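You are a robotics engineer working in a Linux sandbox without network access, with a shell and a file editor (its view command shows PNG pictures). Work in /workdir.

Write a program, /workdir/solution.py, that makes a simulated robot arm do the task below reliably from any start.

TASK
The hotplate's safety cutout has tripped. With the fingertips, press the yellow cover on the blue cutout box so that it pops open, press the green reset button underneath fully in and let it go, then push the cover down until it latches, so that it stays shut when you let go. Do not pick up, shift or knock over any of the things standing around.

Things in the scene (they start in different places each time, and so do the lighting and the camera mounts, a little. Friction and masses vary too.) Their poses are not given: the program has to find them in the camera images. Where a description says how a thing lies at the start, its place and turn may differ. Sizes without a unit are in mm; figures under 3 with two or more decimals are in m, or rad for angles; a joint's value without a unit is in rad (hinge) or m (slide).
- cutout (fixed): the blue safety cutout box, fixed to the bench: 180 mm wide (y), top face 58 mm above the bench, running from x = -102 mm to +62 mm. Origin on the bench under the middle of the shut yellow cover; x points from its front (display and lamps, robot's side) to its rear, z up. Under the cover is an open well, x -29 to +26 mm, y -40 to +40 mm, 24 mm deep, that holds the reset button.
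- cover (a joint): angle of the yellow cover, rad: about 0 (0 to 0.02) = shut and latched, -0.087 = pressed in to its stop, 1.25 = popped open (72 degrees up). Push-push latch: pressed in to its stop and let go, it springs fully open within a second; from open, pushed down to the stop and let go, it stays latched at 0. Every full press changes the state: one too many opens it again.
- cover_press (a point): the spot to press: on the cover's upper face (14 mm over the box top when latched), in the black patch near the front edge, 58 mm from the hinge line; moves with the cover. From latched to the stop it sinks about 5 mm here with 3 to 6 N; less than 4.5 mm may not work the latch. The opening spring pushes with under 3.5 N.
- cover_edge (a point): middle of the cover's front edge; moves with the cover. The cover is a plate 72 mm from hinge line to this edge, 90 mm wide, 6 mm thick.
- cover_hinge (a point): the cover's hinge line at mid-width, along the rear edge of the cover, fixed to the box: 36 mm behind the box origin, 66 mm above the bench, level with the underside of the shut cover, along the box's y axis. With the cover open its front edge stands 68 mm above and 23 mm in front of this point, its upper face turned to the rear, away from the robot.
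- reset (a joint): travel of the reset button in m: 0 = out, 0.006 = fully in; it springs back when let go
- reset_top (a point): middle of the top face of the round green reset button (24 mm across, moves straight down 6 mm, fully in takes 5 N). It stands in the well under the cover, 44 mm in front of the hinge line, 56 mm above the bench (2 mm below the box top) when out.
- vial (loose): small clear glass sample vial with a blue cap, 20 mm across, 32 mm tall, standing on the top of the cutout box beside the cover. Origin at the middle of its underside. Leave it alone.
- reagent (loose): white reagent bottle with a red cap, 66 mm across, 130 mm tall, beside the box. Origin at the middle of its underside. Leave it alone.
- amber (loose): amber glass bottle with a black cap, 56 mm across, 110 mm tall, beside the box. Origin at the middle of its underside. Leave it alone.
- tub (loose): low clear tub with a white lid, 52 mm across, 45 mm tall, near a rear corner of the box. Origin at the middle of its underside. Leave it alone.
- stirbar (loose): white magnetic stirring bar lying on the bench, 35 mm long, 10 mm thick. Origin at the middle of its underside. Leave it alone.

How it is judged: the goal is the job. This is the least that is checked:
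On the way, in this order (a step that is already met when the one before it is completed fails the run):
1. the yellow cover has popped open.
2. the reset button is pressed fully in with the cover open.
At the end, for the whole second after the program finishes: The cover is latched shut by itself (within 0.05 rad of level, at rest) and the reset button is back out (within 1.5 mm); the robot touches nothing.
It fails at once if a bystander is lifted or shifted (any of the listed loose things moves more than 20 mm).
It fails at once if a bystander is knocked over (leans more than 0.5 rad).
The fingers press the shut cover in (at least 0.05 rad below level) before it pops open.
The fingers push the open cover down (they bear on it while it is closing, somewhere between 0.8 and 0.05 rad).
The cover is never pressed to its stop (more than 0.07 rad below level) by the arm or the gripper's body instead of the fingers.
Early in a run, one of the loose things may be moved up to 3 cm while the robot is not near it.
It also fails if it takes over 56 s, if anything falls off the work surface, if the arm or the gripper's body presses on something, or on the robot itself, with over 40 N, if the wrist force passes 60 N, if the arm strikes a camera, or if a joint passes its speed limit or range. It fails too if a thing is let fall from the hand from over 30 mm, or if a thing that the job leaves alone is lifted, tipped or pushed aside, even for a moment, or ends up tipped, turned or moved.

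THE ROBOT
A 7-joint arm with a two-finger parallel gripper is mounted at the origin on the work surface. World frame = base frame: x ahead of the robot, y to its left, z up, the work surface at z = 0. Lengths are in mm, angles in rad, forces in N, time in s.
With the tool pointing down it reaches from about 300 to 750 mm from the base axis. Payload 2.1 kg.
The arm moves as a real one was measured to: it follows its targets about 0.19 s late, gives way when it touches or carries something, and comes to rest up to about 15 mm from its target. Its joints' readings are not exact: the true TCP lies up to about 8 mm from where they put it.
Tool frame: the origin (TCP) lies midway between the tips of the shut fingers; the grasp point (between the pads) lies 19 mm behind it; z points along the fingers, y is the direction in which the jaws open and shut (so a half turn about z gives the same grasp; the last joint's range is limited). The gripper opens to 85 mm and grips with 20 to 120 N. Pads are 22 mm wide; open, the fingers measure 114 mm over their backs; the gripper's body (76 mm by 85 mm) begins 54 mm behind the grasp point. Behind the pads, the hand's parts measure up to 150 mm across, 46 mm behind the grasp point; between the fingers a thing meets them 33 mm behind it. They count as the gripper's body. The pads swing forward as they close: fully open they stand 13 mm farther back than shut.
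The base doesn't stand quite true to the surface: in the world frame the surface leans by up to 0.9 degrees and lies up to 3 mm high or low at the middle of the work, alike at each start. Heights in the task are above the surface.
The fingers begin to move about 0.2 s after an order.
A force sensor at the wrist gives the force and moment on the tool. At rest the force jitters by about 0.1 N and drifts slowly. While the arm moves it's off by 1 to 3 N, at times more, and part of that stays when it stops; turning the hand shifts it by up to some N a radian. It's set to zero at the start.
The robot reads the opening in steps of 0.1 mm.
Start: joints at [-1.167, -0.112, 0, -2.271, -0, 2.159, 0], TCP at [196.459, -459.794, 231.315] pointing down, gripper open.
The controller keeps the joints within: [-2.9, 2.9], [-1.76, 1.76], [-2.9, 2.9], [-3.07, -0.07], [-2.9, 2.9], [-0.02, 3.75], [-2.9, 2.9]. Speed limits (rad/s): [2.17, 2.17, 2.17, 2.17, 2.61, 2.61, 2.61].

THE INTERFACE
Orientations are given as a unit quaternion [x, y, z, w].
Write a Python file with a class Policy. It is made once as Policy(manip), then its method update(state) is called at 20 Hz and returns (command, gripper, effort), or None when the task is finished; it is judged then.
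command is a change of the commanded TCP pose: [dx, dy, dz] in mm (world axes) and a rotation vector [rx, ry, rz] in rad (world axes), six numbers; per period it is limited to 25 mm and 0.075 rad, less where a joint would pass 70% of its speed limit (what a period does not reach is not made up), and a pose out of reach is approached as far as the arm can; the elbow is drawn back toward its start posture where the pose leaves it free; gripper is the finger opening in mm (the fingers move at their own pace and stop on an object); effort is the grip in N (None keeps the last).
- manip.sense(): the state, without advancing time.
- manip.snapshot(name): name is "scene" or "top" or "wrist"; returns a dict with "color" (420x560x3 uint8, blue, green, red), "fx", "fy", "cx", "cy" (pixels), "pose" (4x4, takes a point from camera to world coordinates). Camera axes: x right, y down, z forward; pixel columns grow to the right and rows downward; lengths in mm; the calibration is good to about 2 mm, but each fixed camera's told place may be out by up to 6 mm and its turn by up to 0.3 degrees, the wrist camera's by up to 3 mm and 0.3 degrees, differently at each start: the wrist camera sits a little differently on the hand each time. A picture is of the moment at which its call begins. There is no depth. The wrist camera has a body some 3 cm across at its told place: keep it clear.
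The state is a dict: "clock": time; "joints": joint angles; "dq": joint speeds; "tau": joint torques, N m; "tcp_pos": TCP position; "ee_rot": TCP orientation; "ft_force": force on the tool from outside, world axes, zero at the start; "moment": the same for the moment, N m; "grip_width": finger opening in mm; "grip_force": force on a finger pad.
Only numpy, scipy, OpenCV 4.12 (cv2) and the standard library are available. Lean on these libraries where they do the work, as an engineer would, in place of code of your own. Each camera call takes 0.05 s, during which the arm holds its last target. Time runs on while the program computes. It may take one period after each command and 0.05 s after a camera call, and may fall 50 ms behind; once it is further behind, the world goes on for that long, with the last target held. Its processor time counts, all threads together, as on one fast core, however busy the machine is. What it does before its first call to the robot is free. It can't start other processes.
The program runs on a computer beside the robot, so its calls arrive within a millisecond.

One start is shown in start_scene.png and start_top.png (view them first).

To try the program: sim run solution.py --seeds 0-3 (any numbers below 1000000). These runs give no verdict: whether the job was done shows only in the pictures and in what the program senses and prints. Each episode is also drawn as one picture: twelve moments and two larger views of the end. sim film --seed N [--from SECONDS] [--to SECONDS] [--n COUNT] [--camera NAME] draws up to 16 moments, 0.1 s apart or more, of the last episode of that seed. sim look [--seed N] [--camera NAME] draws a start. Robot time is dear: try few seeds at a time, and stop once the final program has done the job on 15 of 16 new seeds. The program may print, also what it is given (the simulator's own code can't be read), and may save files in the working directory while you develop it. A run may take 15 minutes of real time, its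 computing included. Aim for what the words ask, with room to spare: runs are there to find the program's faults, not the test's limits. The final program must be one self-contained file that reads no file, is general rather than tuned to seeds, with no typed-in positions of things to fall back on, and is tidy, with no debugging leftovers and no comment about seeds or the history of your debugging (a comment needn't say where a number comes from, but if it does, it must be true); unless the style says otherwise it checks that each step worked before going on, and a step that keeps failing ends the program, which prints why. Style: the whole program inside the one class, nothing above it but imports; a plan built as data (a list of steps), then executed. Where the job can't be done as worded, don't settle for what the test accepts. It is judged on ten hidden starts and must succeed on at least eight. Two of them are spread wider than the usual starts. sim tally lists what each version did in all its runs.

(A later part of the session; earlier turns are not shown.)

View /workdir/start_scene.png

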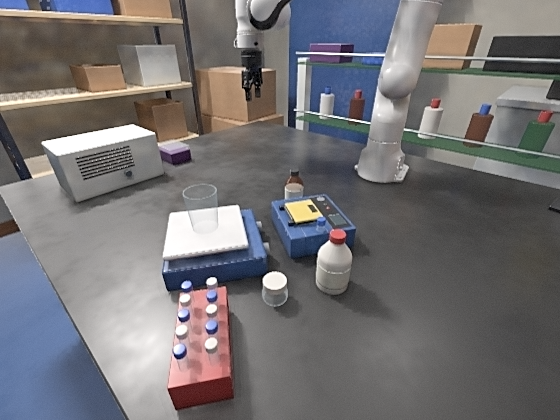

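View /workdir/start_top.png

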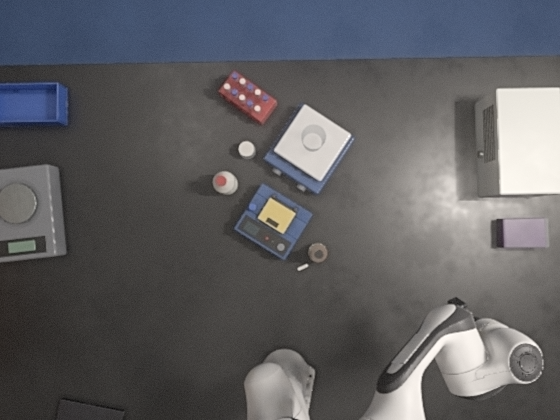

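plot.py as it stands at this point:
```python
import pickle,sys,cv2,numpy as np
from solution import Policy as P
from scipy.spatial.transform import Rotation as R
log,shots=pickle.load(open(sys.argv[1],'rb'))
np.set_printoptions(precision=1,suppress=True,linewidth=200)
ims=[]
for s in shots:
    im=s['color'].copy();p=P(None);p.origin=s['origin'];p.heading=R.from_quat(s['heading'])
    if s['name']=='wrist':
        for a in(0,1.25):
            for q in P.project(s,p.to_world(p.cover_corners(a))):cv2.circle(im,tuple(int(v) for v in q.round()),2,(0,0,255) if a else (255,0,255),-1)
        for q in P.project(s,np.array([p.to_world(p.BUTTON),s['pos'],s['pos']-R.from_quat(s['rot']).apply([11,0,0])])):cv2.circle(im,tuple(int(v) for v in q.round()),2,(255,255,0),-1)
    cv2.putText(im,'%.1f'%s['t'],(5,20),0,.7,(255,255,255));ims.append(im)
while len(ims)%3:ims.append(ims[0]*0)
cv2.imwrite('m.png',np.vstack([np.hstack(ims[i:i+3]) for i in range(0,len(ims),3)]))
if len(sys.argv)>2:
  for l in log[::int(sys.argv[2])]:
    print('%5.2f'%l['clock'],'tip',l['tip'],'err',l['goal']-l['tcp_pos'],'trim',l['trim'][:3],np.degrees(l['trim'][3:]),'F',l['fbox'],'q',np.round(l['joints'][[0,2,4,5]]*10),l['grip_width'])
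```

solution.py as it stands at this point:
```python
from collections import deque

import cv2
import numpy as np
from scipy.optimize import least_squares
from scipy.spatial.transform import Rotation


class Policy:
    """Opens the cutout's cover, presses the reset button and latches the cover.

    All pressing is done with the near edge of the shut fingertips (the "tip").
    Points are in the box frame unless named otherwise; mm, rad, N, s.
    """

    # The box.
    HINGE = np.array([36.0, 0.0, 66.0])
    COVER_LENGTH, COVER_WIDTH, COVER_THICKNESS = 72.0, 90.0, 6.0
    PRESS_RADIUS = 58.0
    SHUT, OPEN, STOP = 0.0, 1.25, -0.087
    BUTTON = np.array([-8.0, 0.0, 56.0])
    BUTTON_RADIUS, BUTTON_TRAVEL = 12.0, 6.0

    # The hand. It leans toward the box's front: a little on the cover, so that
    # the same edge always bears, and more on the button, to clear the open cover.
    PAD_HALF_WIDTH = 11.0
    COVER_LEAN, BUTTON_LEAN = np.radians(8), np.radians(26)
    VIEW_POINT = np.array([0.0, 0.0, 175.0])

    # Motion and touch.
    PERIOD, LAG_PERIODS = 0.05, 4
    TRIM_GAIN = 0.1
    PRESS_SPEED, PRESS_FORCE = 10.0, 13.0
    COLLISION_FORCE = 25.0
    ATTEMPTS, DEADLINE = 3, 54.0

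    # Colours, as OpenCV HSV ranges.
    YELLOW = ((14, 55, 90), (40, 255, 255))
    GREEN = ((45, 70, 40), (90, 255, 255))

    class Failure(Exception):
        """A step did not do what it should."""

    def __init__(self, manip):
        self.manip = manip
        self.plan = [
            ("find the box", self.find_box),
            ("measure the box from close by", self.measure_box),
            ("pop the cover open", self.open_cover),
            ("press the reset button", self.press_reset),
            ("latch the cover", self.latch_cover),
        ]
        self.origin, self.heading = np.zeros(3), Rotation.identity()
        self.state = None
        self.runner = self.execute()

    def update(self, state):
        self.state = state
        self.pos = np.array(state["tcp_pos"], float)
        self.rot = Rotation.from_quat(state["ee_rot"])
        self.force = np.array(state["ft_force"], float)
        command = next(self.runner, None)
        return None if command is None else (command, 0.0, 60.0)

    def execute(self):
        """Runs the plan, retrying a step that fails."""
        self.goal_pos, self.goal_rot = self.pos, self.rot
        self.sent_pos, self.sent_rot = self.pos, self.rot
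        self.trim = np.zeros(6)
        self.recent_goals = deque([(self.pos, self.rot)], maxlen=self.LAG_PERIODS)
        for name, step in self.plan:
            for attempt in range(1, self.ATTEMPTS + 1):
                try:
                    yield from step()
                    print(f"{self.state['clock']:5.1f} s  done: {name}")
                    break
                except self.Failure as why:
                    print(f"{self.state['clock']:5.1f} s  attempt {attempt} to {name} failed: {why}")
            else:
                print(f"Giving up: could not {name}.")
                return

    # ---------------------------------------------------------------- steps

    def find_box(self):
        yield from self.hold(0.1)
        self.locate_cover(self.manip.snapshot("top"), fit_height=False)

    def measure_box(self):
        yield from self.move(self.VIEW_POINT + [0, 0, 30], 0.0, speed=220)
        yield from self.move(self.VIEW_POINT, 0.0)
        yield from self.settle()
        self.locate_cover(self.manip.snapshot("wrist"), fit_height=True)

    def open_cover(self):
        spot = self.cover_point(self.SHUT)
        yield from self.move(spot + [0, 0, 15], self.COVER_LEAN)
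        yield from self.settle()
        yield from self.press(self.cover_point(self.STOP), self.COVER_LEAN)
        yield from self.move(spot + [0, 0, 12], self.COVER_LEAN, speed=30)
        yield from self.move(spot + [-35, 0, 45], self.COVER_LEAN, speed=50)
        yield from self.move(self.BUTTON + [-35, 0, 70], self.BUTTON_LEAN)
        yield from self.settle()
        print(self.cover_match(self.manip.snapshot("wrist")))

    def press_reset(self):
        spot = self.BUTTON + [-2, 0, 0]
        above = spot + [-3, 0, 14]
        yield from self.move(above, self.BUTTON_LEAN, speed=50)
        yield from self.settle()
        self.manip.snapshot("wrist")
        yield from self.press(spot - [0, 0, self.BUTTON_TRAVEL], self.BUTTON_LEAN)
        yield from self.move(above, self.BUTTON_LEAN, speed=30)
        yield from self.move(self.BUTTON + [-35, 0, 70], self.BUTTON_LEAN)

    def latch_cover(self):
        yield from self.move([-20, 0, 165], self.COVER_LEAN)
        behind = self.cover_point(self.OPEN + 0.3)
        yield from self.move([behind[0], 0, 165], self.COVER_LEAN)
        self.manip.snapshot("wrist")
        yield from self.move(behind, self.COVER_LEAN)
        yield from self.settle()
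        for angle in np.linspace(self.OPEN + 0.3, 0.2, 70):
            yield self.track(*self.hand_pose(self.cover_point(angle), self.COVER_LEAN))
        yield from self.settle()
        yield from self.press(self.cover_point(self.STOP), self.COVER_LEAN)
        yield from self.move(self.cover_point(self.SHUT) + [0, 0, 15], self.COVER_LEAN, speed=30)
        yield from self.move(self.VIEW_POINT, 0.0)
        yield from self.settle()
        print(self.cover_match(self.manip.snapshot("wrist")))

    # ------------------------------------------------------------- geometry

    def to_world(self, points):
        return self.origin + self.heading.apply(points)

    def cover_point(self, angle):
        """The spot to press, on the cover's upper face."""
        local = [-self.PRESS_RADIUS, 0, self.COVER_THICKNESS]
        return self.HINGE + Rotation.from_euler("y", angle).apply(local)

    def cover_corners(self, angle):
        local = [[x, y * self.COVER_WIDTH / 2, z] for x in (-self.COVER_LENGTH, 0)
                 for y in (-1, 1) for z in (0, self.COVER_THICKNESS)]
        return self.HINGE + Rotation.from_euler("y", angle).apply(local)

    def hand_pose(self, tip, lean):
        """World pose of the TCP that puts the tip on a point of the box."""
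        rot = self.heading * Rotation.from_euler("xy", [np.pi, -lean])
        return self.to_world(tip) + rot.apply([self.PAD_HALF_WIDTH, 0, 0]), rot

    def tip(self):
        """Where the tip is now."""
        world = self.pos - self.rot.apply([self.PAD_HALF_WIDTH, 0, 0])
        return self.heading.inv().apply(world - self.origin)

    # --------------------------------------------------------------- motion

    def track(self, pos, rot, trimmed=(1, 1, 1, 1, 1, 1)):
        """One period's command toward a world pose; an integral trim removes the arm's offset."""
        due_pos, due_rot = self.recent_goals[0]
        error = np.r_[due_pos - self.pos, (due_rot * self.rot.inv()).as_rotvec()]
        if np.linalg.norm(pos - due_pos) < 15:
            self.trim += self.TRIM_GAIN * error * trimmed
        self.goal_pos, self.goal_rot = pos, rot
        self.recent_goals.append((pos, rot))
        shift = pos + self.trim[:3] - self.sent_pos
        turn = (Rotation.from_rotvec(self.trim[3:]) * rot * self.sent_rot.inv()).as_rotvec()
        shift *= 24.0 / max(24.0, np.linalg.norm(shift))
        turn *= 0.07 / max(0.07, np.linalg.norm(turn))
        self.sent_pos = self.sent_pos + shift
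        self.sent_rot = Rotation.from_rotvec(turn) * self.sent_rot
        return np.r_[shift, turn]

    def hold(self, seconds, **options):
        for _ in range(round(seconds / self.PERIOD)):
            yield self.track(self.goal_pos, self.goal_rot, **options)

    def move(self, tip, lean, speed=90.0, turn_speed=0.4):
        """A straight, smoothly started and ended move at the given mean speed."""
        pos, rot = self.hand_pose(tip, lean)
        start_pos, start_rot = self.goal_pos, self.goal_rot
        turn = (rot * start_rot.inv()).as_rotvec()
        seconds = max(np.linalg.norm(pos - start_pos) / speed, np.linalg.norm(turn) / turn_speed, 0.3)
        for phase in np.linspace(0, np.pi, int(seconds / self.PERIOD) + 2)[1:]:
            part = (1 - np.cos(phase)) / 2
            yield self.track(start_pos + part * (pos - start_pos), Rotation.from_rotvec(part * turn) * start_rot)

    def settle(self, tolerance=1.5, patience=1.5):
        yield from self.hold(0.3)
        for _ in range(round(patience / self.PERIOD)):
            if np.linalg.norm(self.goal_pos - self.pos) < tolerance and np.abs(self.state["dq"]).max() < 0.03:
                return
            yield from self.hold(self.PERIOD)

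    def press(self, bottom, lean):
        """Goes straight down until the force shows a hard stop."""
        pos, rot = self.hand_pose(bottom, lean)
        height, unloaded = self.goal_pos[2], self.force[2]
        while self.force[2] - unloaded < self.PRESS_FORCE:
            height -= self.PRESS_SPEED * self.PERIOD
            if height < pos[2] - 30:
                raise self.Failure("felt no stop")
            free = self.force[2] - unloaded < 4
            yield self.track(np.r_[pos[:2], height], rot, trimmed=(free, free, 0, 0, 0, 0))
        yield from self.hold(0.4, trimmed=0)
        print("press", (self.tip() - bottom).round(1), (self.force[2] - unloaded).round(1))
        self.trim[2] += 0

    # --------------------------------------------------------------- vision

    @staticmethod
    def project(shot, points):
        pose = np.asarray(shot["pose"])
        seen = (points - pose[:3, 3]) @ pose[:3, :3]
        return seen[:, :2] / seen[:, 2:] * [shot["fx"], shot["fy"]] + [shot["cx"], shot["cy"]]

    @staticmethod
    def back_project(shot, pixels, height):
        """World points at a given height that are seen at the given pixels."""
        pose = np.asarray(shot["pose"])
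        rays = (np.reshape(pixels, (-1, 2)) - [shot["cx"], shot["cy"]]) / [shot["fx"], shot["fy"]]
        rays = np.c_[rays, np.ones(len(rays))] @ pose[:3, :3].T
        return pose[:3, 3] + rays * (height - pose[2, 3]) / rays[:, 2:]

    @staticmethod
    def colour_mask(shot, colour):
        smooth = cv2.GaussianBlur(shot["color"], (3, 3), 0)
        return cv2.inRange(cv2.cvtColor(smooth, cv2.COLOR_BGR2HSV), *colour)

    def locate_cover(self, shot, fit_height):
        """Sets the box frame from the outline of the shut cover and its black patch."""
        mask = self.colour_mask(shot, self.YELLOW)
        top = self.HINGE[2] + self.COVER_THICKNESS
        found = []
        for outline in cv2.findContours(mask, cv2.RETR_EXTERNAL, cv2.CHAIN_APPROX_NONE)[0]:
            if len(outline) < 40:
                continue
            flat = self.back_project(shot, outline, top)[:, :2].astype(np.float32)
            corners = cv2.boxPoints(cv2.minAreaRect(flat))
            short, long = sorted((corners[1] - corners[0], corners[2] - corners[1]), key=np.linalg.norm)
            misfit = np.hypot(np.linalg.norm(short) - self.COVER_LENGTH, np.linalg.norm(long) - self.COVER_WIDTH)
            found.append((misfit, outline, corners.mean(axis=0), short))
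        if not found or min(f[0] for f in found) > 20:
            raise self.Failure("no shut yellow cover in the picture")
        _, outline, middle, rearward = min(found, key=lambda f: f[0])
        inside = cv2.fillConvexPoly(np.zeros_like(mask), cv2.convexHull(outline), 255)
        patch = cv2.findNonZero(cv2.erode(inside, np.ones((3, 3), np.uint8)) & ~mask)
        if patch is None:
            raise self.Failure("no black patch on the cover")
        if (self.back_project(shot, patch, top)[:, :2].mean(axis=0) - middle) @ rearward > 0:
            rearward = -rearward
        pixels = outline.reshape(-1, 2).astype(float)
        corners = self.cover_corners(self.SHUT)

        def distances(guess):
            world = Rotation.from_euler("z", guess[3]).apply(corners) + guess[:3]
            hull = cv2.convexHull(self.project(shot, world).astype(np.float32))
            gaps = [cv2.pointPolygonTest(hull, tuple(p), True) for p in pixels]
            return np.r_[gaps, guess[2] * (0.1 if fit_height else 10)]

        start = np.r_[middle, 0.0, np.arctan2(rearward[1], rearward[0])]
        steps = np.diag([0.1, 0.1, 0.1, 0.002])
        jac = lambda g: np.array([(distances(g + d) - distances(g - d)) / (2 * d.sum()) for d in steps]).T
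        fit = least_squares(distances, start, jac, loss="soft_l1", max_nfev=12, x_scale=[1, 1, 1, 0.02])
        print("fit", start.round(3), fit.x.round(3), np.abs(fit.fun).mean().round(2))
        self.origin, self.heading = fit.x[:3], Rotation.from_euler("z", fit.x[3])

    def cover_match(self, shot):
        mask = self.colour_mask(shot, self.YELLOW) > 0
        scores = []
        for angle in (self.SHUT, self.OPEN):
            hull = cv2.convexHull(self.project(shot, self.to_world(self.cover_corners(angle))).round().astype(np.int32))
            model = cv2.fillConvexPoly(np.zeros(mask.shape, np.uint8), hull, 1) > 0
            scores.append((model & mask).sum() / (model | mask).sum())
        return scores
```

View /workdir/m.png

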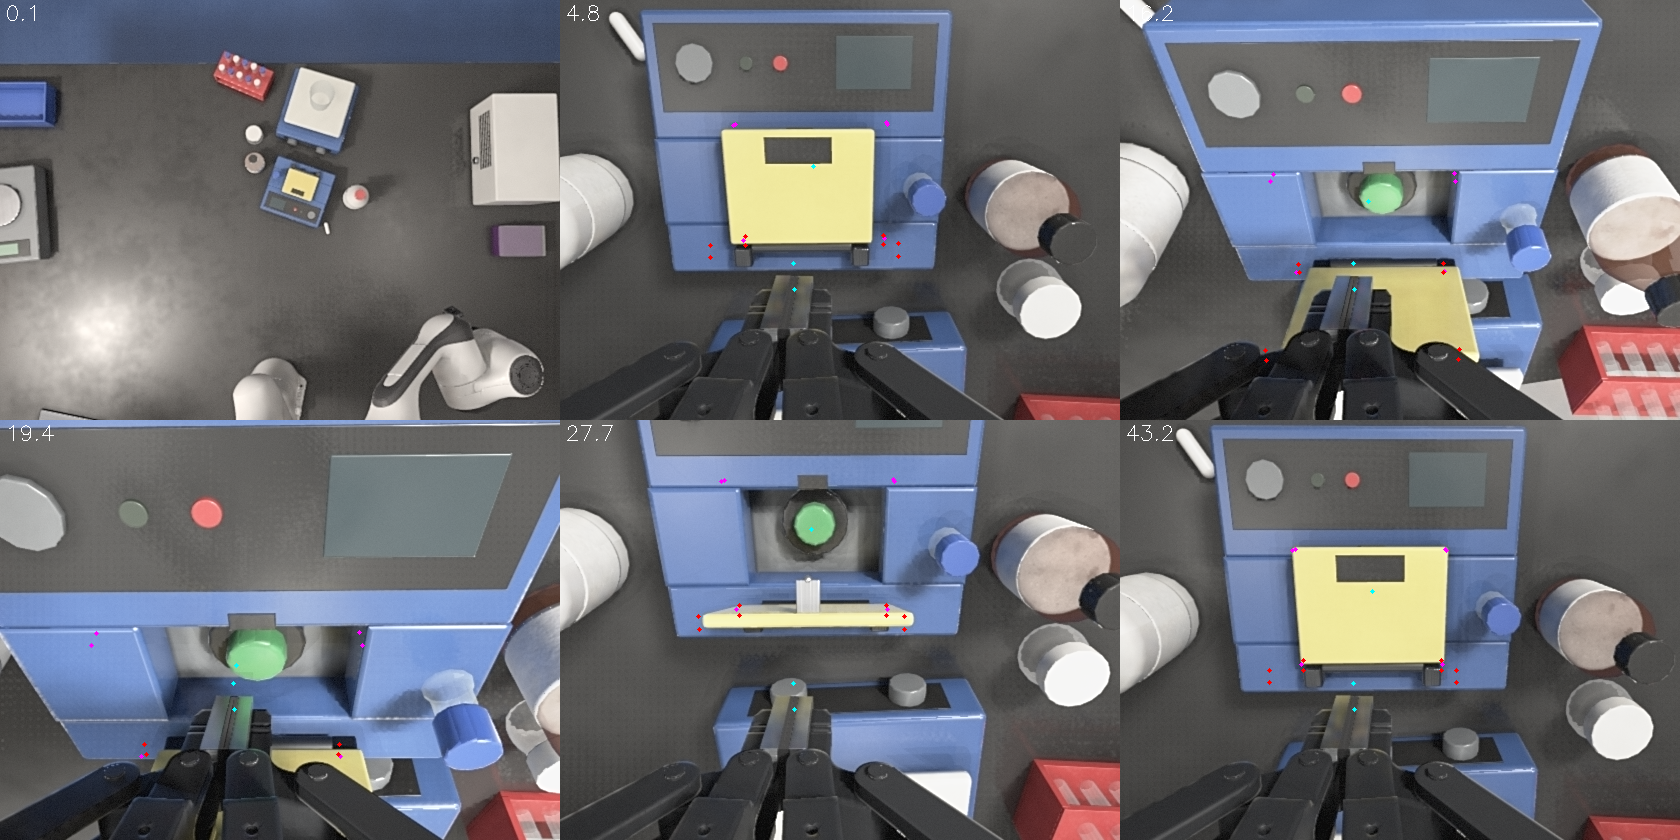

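```bash
cd /workdir; cat > solution.py <<'E'
from collections import deque

import cv2
import numpy as np
from scipy.optimize import least_squares
from scipy.spatial.transform import Rotation


class Policy:
    """Opens the cutout's cover, presses the reset button and latches the cover.

    All pressing is done with the robot-side edge of the shut fingertips (the "tip").
    Points are in the box frame unless named otherwise. Units: mm, rad, N, s.
    """

    # The box.
    HINGE = np.array([36.0, 0.0, 66.0])
    COVER_LENGTH, COVER_WIDTH, COVER_THICKNESS = 72.0, 90.0, 6.0
    PRESS_RADIUS = 58.0
    SHUT, OPEN, STOP = 0.0, 1.25, -0.087
    BUTTON = np.array([-8.0, 0.0, 56.0])
    BUTTON_RADIUS, BUTTON_TRAVEL = 12.0, 6.0

    # The hand leans toward the box's front: a little on the cover, so that the same
    # edge always bears, and more on the button, so that its body clears the open cover.
    PAD_HALF_WIDTH = 11.0
    COVER_LEAN, BUTTON_LEAN = np.radians(8), np.radians(26)
    GRIP_EFFORT = 60.0

    # Places for the tip that are clear of the cover at any angle.
    VIEW_POINT = np.array([0.0, 0.0, 175.0])
    FRONT_POINT = np.array([-50.0, 0.0, 120.0])

    # Motion and touch.
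    PERIOD, LAG_PERIODS = 0.05, 4
    TRIM_GAIN = 0.1
    PRESS_SPEED, PRESS_FORCE, PRESS_OVERTRAVEL = 16.0, 12.0, 50.0
    COLLISION_FORCE = 15.0
    ATTEMPTS, DEADLINE = 3, 54.0

    # Colours, as OpenCV HSV ranges.
    YELLOW = ((13, 50, 80), (42, 255, 255))
    GREEN = ((48, 60, 40), (88, 255, 255))

    class Failure(Exception):
        """A step did not do what it should."""

    def __init__(self, manip):
        self.manip = manip
        self.plan = [
            ("find the box", self.find_box),
            ("measure the box from close by", self.measure_box),
            ("pop the cover open", self.open_cover),
            ("press the reset button", self.press_reset),
            ("latch the cover", self.latch_cover),
        ]
        self.origin, self.heading = np.zeros(3), Rotation.identity()
        self.runner = self.execute()

    def update(self, state):
        self.clock = state["clock"]
        self.pos = np.array(state["tcp_pos"], float)
        self.rot = Rotation.from_quat(state["ee_rot"])
        self.force = np.array(state["ft_force"], float)
        if self.clock > self.DEADLINE:
            print("Giving up: out of time.")
            return None
        command = next(self.runner, None)
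        return None if command is None else (command, 0.0, self.GRIP_EFFORT)

    def execute(self):
        """Runs the plan, one command at a time, and retries a step that fails."""
        self.goal_pos, self.goal_rot = self.pos, self.rot
        self.sent_pos, self.sent_rot = self.pos, self.rot
        self.recent_goals = deque([(self.pos, self.rot)], maxlen=self.LAG_PERIODS)
        self.trim = np.zeros(6)
        self.rest_force = self.force
        for name, step in self.plan:
            for attempt in range(1, self.ATTEMPTS + 1):
                try:
                    yield from step()
                    print(f"{self.clock:4.1f} s  done: {name}")
                    break
                except self.Failure as why:
                    print(f"{self.clock:4.1f} s  attempt {attempt} to {name} failed: {why}")
                    yield from self.back_off()
            else:
                print(f"Giving up: could not {name}.")
                return

    # ---------------------------------------------------------------- steps

    def find_box(self):
        yield from self.hold(0.1)
        try:
            self.locate_cover(self.manip.snapshot("top"), fit_height=False)
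        except self.Failure:
            self.locate_cover(self.manip.snapshot("scene"), fit_height=False)

    def measure_box(self):
        yield from self.move(self.VIEW_POINT + [0, 0, 40], 0.0, speed=220)
        yield from self.move(self.VIEW_POINT, 0.0)
        yield from self.hold(0.7)
        self.locate_cover(self.manip.snapshot("wrist"), fit_height=True)

    def open_cover(self):
        if self.cover_is_open(self.manip.snapshot("wrist")):
            return
        yield from self.move(self.cover_point(self.SHUT) + [0, 0, 20], self.COVER_LEAN)
        yield from self.settle()
        miss = yield from self.press(self.cover_point(self.STOP), self.COVER_LEAN)
        yield from self.move(self.FRONT_POINT, self.COVER_LEAN)
        yield from self.hold(0.8)
        if not self.cover_is_open(self.manip.snapshot("wrist")):
            raise self.Failure("the cover did not open")
        # The stop that was felt gives the box's height better than the camera does.
        self.origin = self.origin + [0, 0, miss[2]]

    def press_reset(self):
        yield from self.move(self.FRONT_POINT, self.BUTTON_LEAN)
        # Leaning the hand changes the arm's pose error, so the aim is renewed on the way in.
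        button = self.BUTTON
        for stand_off in ([-18, 0, 42], [0, 0, 22]):
            yield from self.move(button + stand_off, self.BUTTON_LEAN, speed=60)
            yield from self.settle()
            button = self.locate_button(self.manip.snapshot("wrist"))
            if button is None:
                raise self.Failure("the green button is not in sight")
            print("button", (button - self.BUTTON).round(1))
        miss = yield from self.press(button - [0, 0, self.BUTTON_TRAVEL], self.BUTTON_LEAN)
        yield from self.move(self.FRONT_POINT, self.BUTTON_LEAN)
        if np.linalg.norm(miss[:2]) > 0.7 * self.BUTTON_RADIUS or miss[2] > 0.7 * self.BUTTON_TRAVEL:
            raise self.Failure(f"the tip stopped {miss.round(1)} mm from the pressed button")

    def latch_cover(self):
        yield from self.move(self.VIEW_POINT + [-25, 0, -5], self.COVER_LEAN)
        start_angle = self.OPEN + 0.3
        behind = self.cover_point(start_angle)
        yield from self.move([behind[0], 0, self.VIEW_POINT[2] - 5], self.COVER_LEAN)
        if self.cover_is_shut(self.manip.snapshot("wrist")):
            return
        yield from self.move(behind, self.COVER_LEAN)
        yield from self.hold(0.4)
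        self.rest_force = self.force
        for angle in np.linspace(start_angle, 0.15, 70):
            yield self.track(*self.hand_pose(self.cover_point(angle), self.COVER_LEAN))
            self.check_unobstructed()
        yield from self.press(self.cover_point(self.STOP), self.COVER_LEAN)
        # Leave by the front, in case the cover springs up again.
        yield from self.move(self.FRONT_POINT, self.COVER_LEAN)
        yield from self.move(self.VIEW_POINT + [-15, 0, 0], 0.0)
        yield from self.hold(0.6)
        if not self.cover_is_shut(self.manip.snapshot("wrist")):
            raise self.Failure("the cover did not stay shut")

    # ------------------------------------------------------------- geometry

    def to_world(self, points):
        return self.origin + self.heading.apply(points)

    def to_box(self, points):
        return self.heading.inv().apply(points - self.origin)

    def cover_point(self, angle):
        """The spot to press, on the cover's upper face."""
        local = [-self.PRESS_RADIUS, 0, self.COVER_THICKNESS]
        return self.HINGE + Rotation.from_euler("y", angle).apply(local)

    def shut_cover_corners(self):
        return self.HINGE + [[x, side * self.COVER_WIDTH / 2, z] for x in (-self.COVER_LENGTH, 0)
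                             for side in (-1, 1) for z in (0, self.COVER_THICKNESS)]

    def hand_pose(self, tip, lean):
        """World pose of the TCP that puts the tip on a point of the box."""
        rot = self.heading * Rotation.from_euler("xy", [np.pi, -lean])
        return self.to_world(tip) + rot.apply([self.PAD_HALF_WIDTH, 0, 0]), rot

    def tip(self):
        """Where the tip is now."""
        return self.to_box(self.pos - self.rot.apply([self.PAD_HALF_WIDTH, 0, 0]))

    # --------------------------------------------------------------- motion

    def track(self, pos, rot, trimming=1):
        """One period's command toward a world pose.

        While the hand moves slowly, an integral trim removes the arm's offset from
        its target. `trimming` switches it on or off, as a whole or for each axis.
        """
        due_pos, due_rot = self.recent_goals[0]
        if np.linalg.norm(pos - due_pos) < 15:
            error = np.r_[due_pos - self.pos, (due_rot * self.rot.inv()).as_rotvec()]
            self.trim += self.TRIM_GAIN * error * trimming
        self.goal_pos, self.goal_rot = pos, rot
        self.recent_goals.append((pos, rot))
        shift = pos + self.trim[:3] - self.sent_pos
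        turn = (Rotation.from_rotvec(self.trim[3:]) * rot * self.sent_rot.inv()).as_rotvec()
        shift *= 24.0 / max(24.0, np.linalg.norm(shift))
        turn *= 0.07 / max(0.07, np.linalg.norm(turn))
        self.sent_pos = self.sent_pos + shift
        self.sent_rot = Rotation.from_rotvec(turn) * self.sent_rot
        return np.r_[shift, turn]

    def hold(self, seconds, trimming=1):
        for _ in range(round(seconds / self.PERIOD)):
            yield self.track(self.goal_pos, self.goal_rot, trimming)

    def glide(self, pos, rot, speed, turn_speed=0.3):
        """World poses along a straight, smoothly started and ended path at the given mean speed."""
        start_pos, start_rot = self.goal_pos, self.goal_rot
        turn = (rot * start_rot.inv()).as_rotvec()
        if np.linalg.norm(pos - start_pos) > 200:
            turn_speed *= 2
        seconds = max(np.linalg.norm(pos - start_pos) / speed, np.linalg.norm(turn) / turn_speed)
        for phase in np.linspace(0, np.pi, int(seconds / self.PERIOD) + 2)[1:]:
            part = (1 - np.cos(phase)) / 2
            yield start_pos + part * (pos - start_pos), Rotation.from_rotvec(part * turn) * start_rot

    def move(self, tip, lean, speed=80.0):
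        """Moves through free space."""
        for pose in self.glide(*self.hand_pose(tip, lean), speed):
            yield self.track(*pose)
            self.check_unobstructed()

    def check_unobstructed(self):
        if np.linalg.norm(self.force - self.rest_force) > self.COLLISION_FORCE:
            raise self.Failure("the hand met something unexpected")

    def settle(self, tolerance=3.0, patience=1.0):
        """Waits for the hand to arrive and takes the force there as the unloaded one."""
        yield from self.hold(0.5)
        for _ in range(round(patience / self.PERIOD)):
            if np.linalg.norm(self.goal_pos - self.pos) < tolerance:
                break
            yield from self.hold(self.PERIOD)
        self.rest_force = self.force

    def lift(self, height):
        """Rises straight up from where the hand is. The trim is held, as it would wind up in contact."""
        for pose in self.glide(np.r_[self.goal_pos[:2], self.pos[2] + height], self.goal_rot, speed=45):
            yield self.track(*pose, trimming=0)
        yield from self.hold(0.25, trimming=0)

    def back_off(self):
        """Gets the tip out of the box and off the cover after a failure."""
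        if self.tip()[2] < self.FRONT_POINT[2] - 20:
            yield from self.lift(20)
            for pose in self.glide(*self.hand_pose(self.FRONT_POINT, self.BUTTON_LEAN), speed=60):
                yield self.track(*pose)
        else:
            yield from self.lift(15)

    def press(self, bottom, lean):
        """Presses down to a hard stop and lets go. Returns the tip's offset from `bottom` at the stop."""
        pos, rot = self.hand_pose(bottom, lean)
        height, load = self.goal_pos[2], 0.0
        while load < self.PRESS_FORCE:
            height -= self.PRESS_SPEED * self.PERIOD
            if height < pos[2] - self.PRESS_OVERTRAVEL or self.pos[2] < pos[2] - 12:
                raise self.Failure("felt no stop")
            free = load < 2
            yield self.track(np.r_[pos[:2], height], rot, trimming=(free, free, 0, 0, 0, 0))
            load = self.force[2] - self.rest_force[2]
        yield from self.hold(0.4, trimming=0)
        miss = self.tip() - bottom
        print("press", miss.round(1), (self.force - self.rest_force).round(1)); self.manip.snapshot("wrist")
        yield from self.lift(22)
        return miss

    # --------------------------------------------------------------- vision

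    @staticmethod
    def project(shot, points):
        """Pixels at which world points are seen."""
        pose = np.asarray(shot["pose"])
        seen = (points - pose[:3, 3]) @ pose[:3, :3]
        return seen[:, :2] / seen[:, 2:] * [shot["fx"], shot["fy"]] + [shot["cx"], shot["cy"]]

    @staticmethod
    def back_project(shot, pixels, height):
        """World points at a given height that are seen at the given pixels."""
        pose = np.asarray(shot["pose"])
        rays = (np.reshape(pixels, (-1, 2)) - [shot["cx"], shot["cy"]]) / [shot["fx"], shot["fy"]]
        rays = np.c_[rays, np.ones(len(rays))] @ pose[:3, :3].T
        return pose[:3, 3] + rays * (height - pose[2, 3]) / rays[:, 2:]

    @staticmethod
    def colour_mask(shot, colour):
        smooth = cv2.GaussianBlur(shot["color"], (3, 3), 0)
        return cv2.inRange(cv2.cvtColor(smooth, cv2.COLOR_BGR2HSV), *colour)

    @staticmethod
    def outlines(mask):
        found = cv2.findContours(mask, cv2.RETR_EXTERNAL, cv2.CHAIN_APPROX_NONE)[0]
        return [outline for outline in found if cv2.contourArea(outline) > 150]

    def locate_cover(self, shot, fit_height):
        """Sets the box frame from the shut cover's outline; its black patch marks the front."""
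        mask = self.colour_mask(shot, self.YELLOW)
        top = self.HINGE[2] + self.COVER_THICKNESS
        candidates = []
        for outline in self.outlines(mask):
            flat = self.back_project(shot, outline, top)[:, :2].astype(np.float32)
            corners = cv2.boxPoints(cv2.minAreaRect(flat))
            sides = sorted(np.diff(corners[:3], axis=0), key=np.linalg.norm)
            misfit = np.linalg.norm(np.linalg.norm(sides, axis=1) - [self.COVER_LENGTH, self.COVER_WIDTH])
            if misfit < 20:
                candidates.append((misfit, outline, corners.mean(axis=0), sides[0]))
        if not candidates:
            raise self.Failure("no shut yellow cover in the picture")
        _, outline, middle, rearward = min(candidates, key=lambda candidate: candidate[0])
        inside = cv2.fillConvexPoly(np.zeros_like(mask), cv2.convexHull(outline), 255)
        patch = cv2.findNonZero(cv2.erode(inside, np.ones((3, 3), np.uint8)) & ~mask)
        if patch is None:
            raise self.Failure("no black patch on the cover")
        if (self.back_project(shot, patch, top)[:, :2].mean(axis=0) - middle) @ rearward > 0:
            rearward = -rearward

        start = np.r_[middle, 0.0, np.arctan2(rearward[1], rearward[0])]
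        pixels = outline.reshape(-1, 2).astype(float)
        model = self.shut_cover_corners()

        def gaps(guess):
            world = Rotation.from_euler("z", guess[3]).apply(model) + guess[:3]
            seen = self.project(shot, world)
            hull = seen[cv2.convexHull(seen.astype(np.float32), returnPoints=False).ravel()]
            edges = np.roll(hull, -1, axis=0) - hull
            normals = edges[:, ::-1] * [1, -1] / np.linalg.norm(edges, axis=1, keepdims=True)
            outside = (pixels @ normals.T - (hull * normals).sum(axis=1)).max(axis=1)
            return np.r_[outside, guess[2] * (0.1 if fit_height else 10)]

        fit = least_squares(gaps, start, loss="soft_l1", x_scale=[1, 1, 1, 0.02], max_nfev=20)
        print("fit", fit.x.round(2).tolist(), np.abs(fit.fun).mean().round(2))
        if np.median(np.abs(fit.fun)) > 2:
            raise self.Failure("the yellow outline does not fit the cover")
        self.origin, self.heading = fit.x[:3], Rotation.from_euler("z", fit.x[3])

    def locate_button(self, shot):
        """The middle of the button's top face, or None if it is not in sight."""
        height = self.to_world(self.BUTTON)[2]
        for outline in sorted(self.outlines(self.colour_mask(shot, self.GREEN)), key=cv2.contourArea, reverse=True):
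            points = self.to_box(self.back_project(shot, outline, height))
            low, high = points.min(axis=0), points.max(axis=0)
            # The camera also sees the button's near side, so only the far rim lies in the top face.
            middle = np.array([high[0] - self.BUTTON_RADIUS, (low[1] + high[1]) / 2, self.BUTTON[2]])
            if abs(high[1] - low[1] - 2 * self.BUTTON_RADIUS) < 6 and np.linalg.norm(middle - self.BUTTON) < 25:
                return middle
        return None

    def yellow_share(self, shot):
        """How much of the place where the shut cover hides the button looks yellow."""
        top = self.HINGE[2] + self.COVER_THICKNESS
        area = self.to_world([[x, y, top] for x, y in ((-30, -40), (-30, 40), (0, 40), (0, -40))])
        mask = self.colour_mask(shot, self.YELLOW)
        region = cv2.fillConvexPoly(np.zeros_like(mask), self.project(shot, area).round().astype(np.int32), 255)
        print("yellow", round(cv2.mean(mask, region)[0] / 255, 2))
        return cv2.mean(mask, region)[0] / 255

    def cover_is_shut(self, shot):
        return self.yellow_share(shot) > 0.4 and self.locate_button(shot) is None

    def cover_is_open(self, shot):
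        return self.yellow_share(shot) < 0.2 and self.locate_button(shot) is not None
E
sed -i "s/s.p.state\['clock'\]/s.p.clock/" tail.txt
sed -i "s/p.cover_corners(a)/p.HINGE+R.from_euler('y',a).apply(p.shut_cover_corners()-p.HINGE)/; s/len(ims)%3/len(ims)%4/; s/ims\[i:i+3\]) for i in range(0,len(ims),3)\]))/ims[i:i+4]) for i in range(0,len(ims),4)]))/" plot.py
cat > off.py <<'E'
import pickle,cv2,numpy as np,time,io,contextlib
from solution import Policy as P
d=pickle.load(open('p0.pkl','rb'))
for i in list(range(1,7))+list(range(9,45)):
    p=P(None);s=dict(d['top'],color=cv2.imread(f'pics/look_{i}.png'));t=time.time()
    with contextlib.redirect_stdout(io.StringIO()) as o: p.locate_cover(s,False)
    yaw=p.heading.as_rotvec()[2];u,v=P.project(s,p.to_world([[10,0,72]]))[0].round().astype(int)
    print(i-1 if i<7 else i-3,o.getvalue().strip(),'delta',round(np.degrees(yaw-np.arctan2(p.origin[1],p.origin[0]))),cv2.cvtColor(s['color'],cv2.COLOR_BGR2HSV)[v,u],round(time.time()-t,3))
p.locate_cover(d['scene'],False)
E
python3 off.py
```

```text
0 fit [594.7, -78.27, -0.0, -0.33] 0.7 delta -11 [ 24  94 238] 0.012
1 fit [551.2, 179.48, -0.01, -0.03] 1.27 delta -20 [ 25  93 246] 0.01
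2 fit [585.4, 4.84, -0.0, -0.24] 0.53 delta -14 [ 21 103 236] 0.008
3 fit [606.71, -51.49, -0.0, -0.11] 0.63 delta -1 [ 20  99 240] 0.009
4 fit [611.09, -18.06, -0.01, -0.31] 0.85 delta -16 [ 21 102 195] 0.01
5 fit [575.54, 10.42, -0.01, -0.11] 0.78 delta -7 [ 21  98 245] 0.009
6 fit [526.91, 36.4, -0.0, -0.07] 0.6 delta -8 [ 22  96 233] 0.009
7 fit [477.09, 200.72, -0.01, -0.35] 0.89 delta -43 [ 23  94 234] 0.009
8 fit [608.29, 289.25, -0.0, -0.11] 0.6 delta -32 [ 24  99 207] 0.006
9 fit [611.13, -72.27, -0.0, 0.47] 0.61 delta 34 [ 20 106 231] 0.012
10 fit [640.01, -99.35, -0.01, -0.27] 1.25 delta -7 [ 26  91 236] 0.008
11 fit [471.49, 78.41, -0.01, -0.38] 0.97 delta -31 [ 26  97 200] 0.007
12 fit [531.26, 145.96, -0.0, -0.56] 0.65 delta -47 [ 25  94 215] 0.009
13 fit [585.37, -17.46, -0.01, 0.08] 0.84 delta 6 [ 22  94 235] 0.008
14 fit [588.47, 1.54, -0.0, 0.53] 0.54 delta 30 [ 21 100 221] 0.008
15 fit [609.36, 80.48, -0.0, -0.33] 0.89 delta -26 [ 25  88 220] 0.008
16 fit [545.28, -148.09, -0.01, -0.09] 1.04 delta 10 [ 24  93 222] 0.008
17 fit [566.83, -112.11, -0.0, -0.08] 0.54 delta 6 [ 22  97 235] 0.006
18 fit [504.82, -33.65, -0.0, -0.25] 0.76 delta -10 [ 23  97 200] 0.007
19 fit [487.53, 205.93, -0.0, -0.17] 0.69 delta -33 [ 20 102 207] 0.008
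20 fit [491.97, 61.37, -0.01, -0.08] 0.83 delta -12 [ 22  99 200] 0.008
21 fit [513.1, 90.91, -0.0, -0.39] 0.63 delta -33 [ 20  95 235] 0.007
22 fit [464.95, -189.22, -0.0, -0.0] 0.7 delta 22 [ 21  98 236] 0.006
23 fit [624.64, 79.23, -0.01, -0.01] 0.89 delta -8 [ 21  99 231] 0.007
24 fit [499.58, -155.44, -0.0, 0.09] 0.66 delta 22 [ 22  98 231] 0.006
25 fit [591.81, -287.62, -0.0, 0.12] 0.76 delta 33 [ 20  92 221] 0.006
26 fit [513.62, -77.54, -0.01, 0.15] 0.87 delta 17 [ 26  93 198] 0.006
27 fit [602.68, -132.34, -0.01, -0.17] 1.03 delta 3 [ 24  93 227] 0.007
28 fit [599.27, 104.51, -0.0, -0.34] 0.72 delta -29 [ 20 100 219] 0.006
29 fit [522.71, -140.45, -0.0, -0.08] 0.59 delta 10 [ 24  97 234] 0.007
30 fit [456.45, 92.92, -0.0, 0.03] 0.69 delta -10 [ 25  92 214] 0.006
31 fit [532.61, -150.4, -0.01, -0.16] 0.91 delta 7 [ 21 103 212] 0.007
32 fit [520.75, -198.02, -0.0, 0.35] 0.56 delta 41 [ 22 101 235] 0.006
33 fit [486.28, 0.77, -0.01, -0.56] 0.92 delta -32 [ 23  96 240] 0.007
34 fit [498.31, 77.46, -0.0, 0.48] 0.62 delta 19 [ 22  95 211] 0.007
35 fit [518.14, -55.52, -0.0, -0.15] 0.51 delta -2 [ 23  99 186] 0.007
36 fit [470.54, -64.75, -0.0, -0.43] 0.8 delta -17 [ 23  95 226] 0.005
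37 fit [506.97, -51.97, -0.0, -0.12] 0.65 delta -1 [ 25  93 235] 0.005
38 fit [602.22, -136.39, -0.01, 0.03] 0.82 delta 14 [ 23  96 220] 0.007
39 fit [565.08, 87.29, -0.0, -0.26] 0.71 delta -24 [ 20 102 220] 0.006
40 fit [591.44, 39.15, -0.01, -0.28] 0.92 delta -20 [ 26  90 239] 0.007
41 fit [619.76, 3.81, 0.0, 0.41] 0.7 delta 23 [ 22  92 220] 0.007
fit [584.05, -82.49, -0.01, -0.31] 1.3
```

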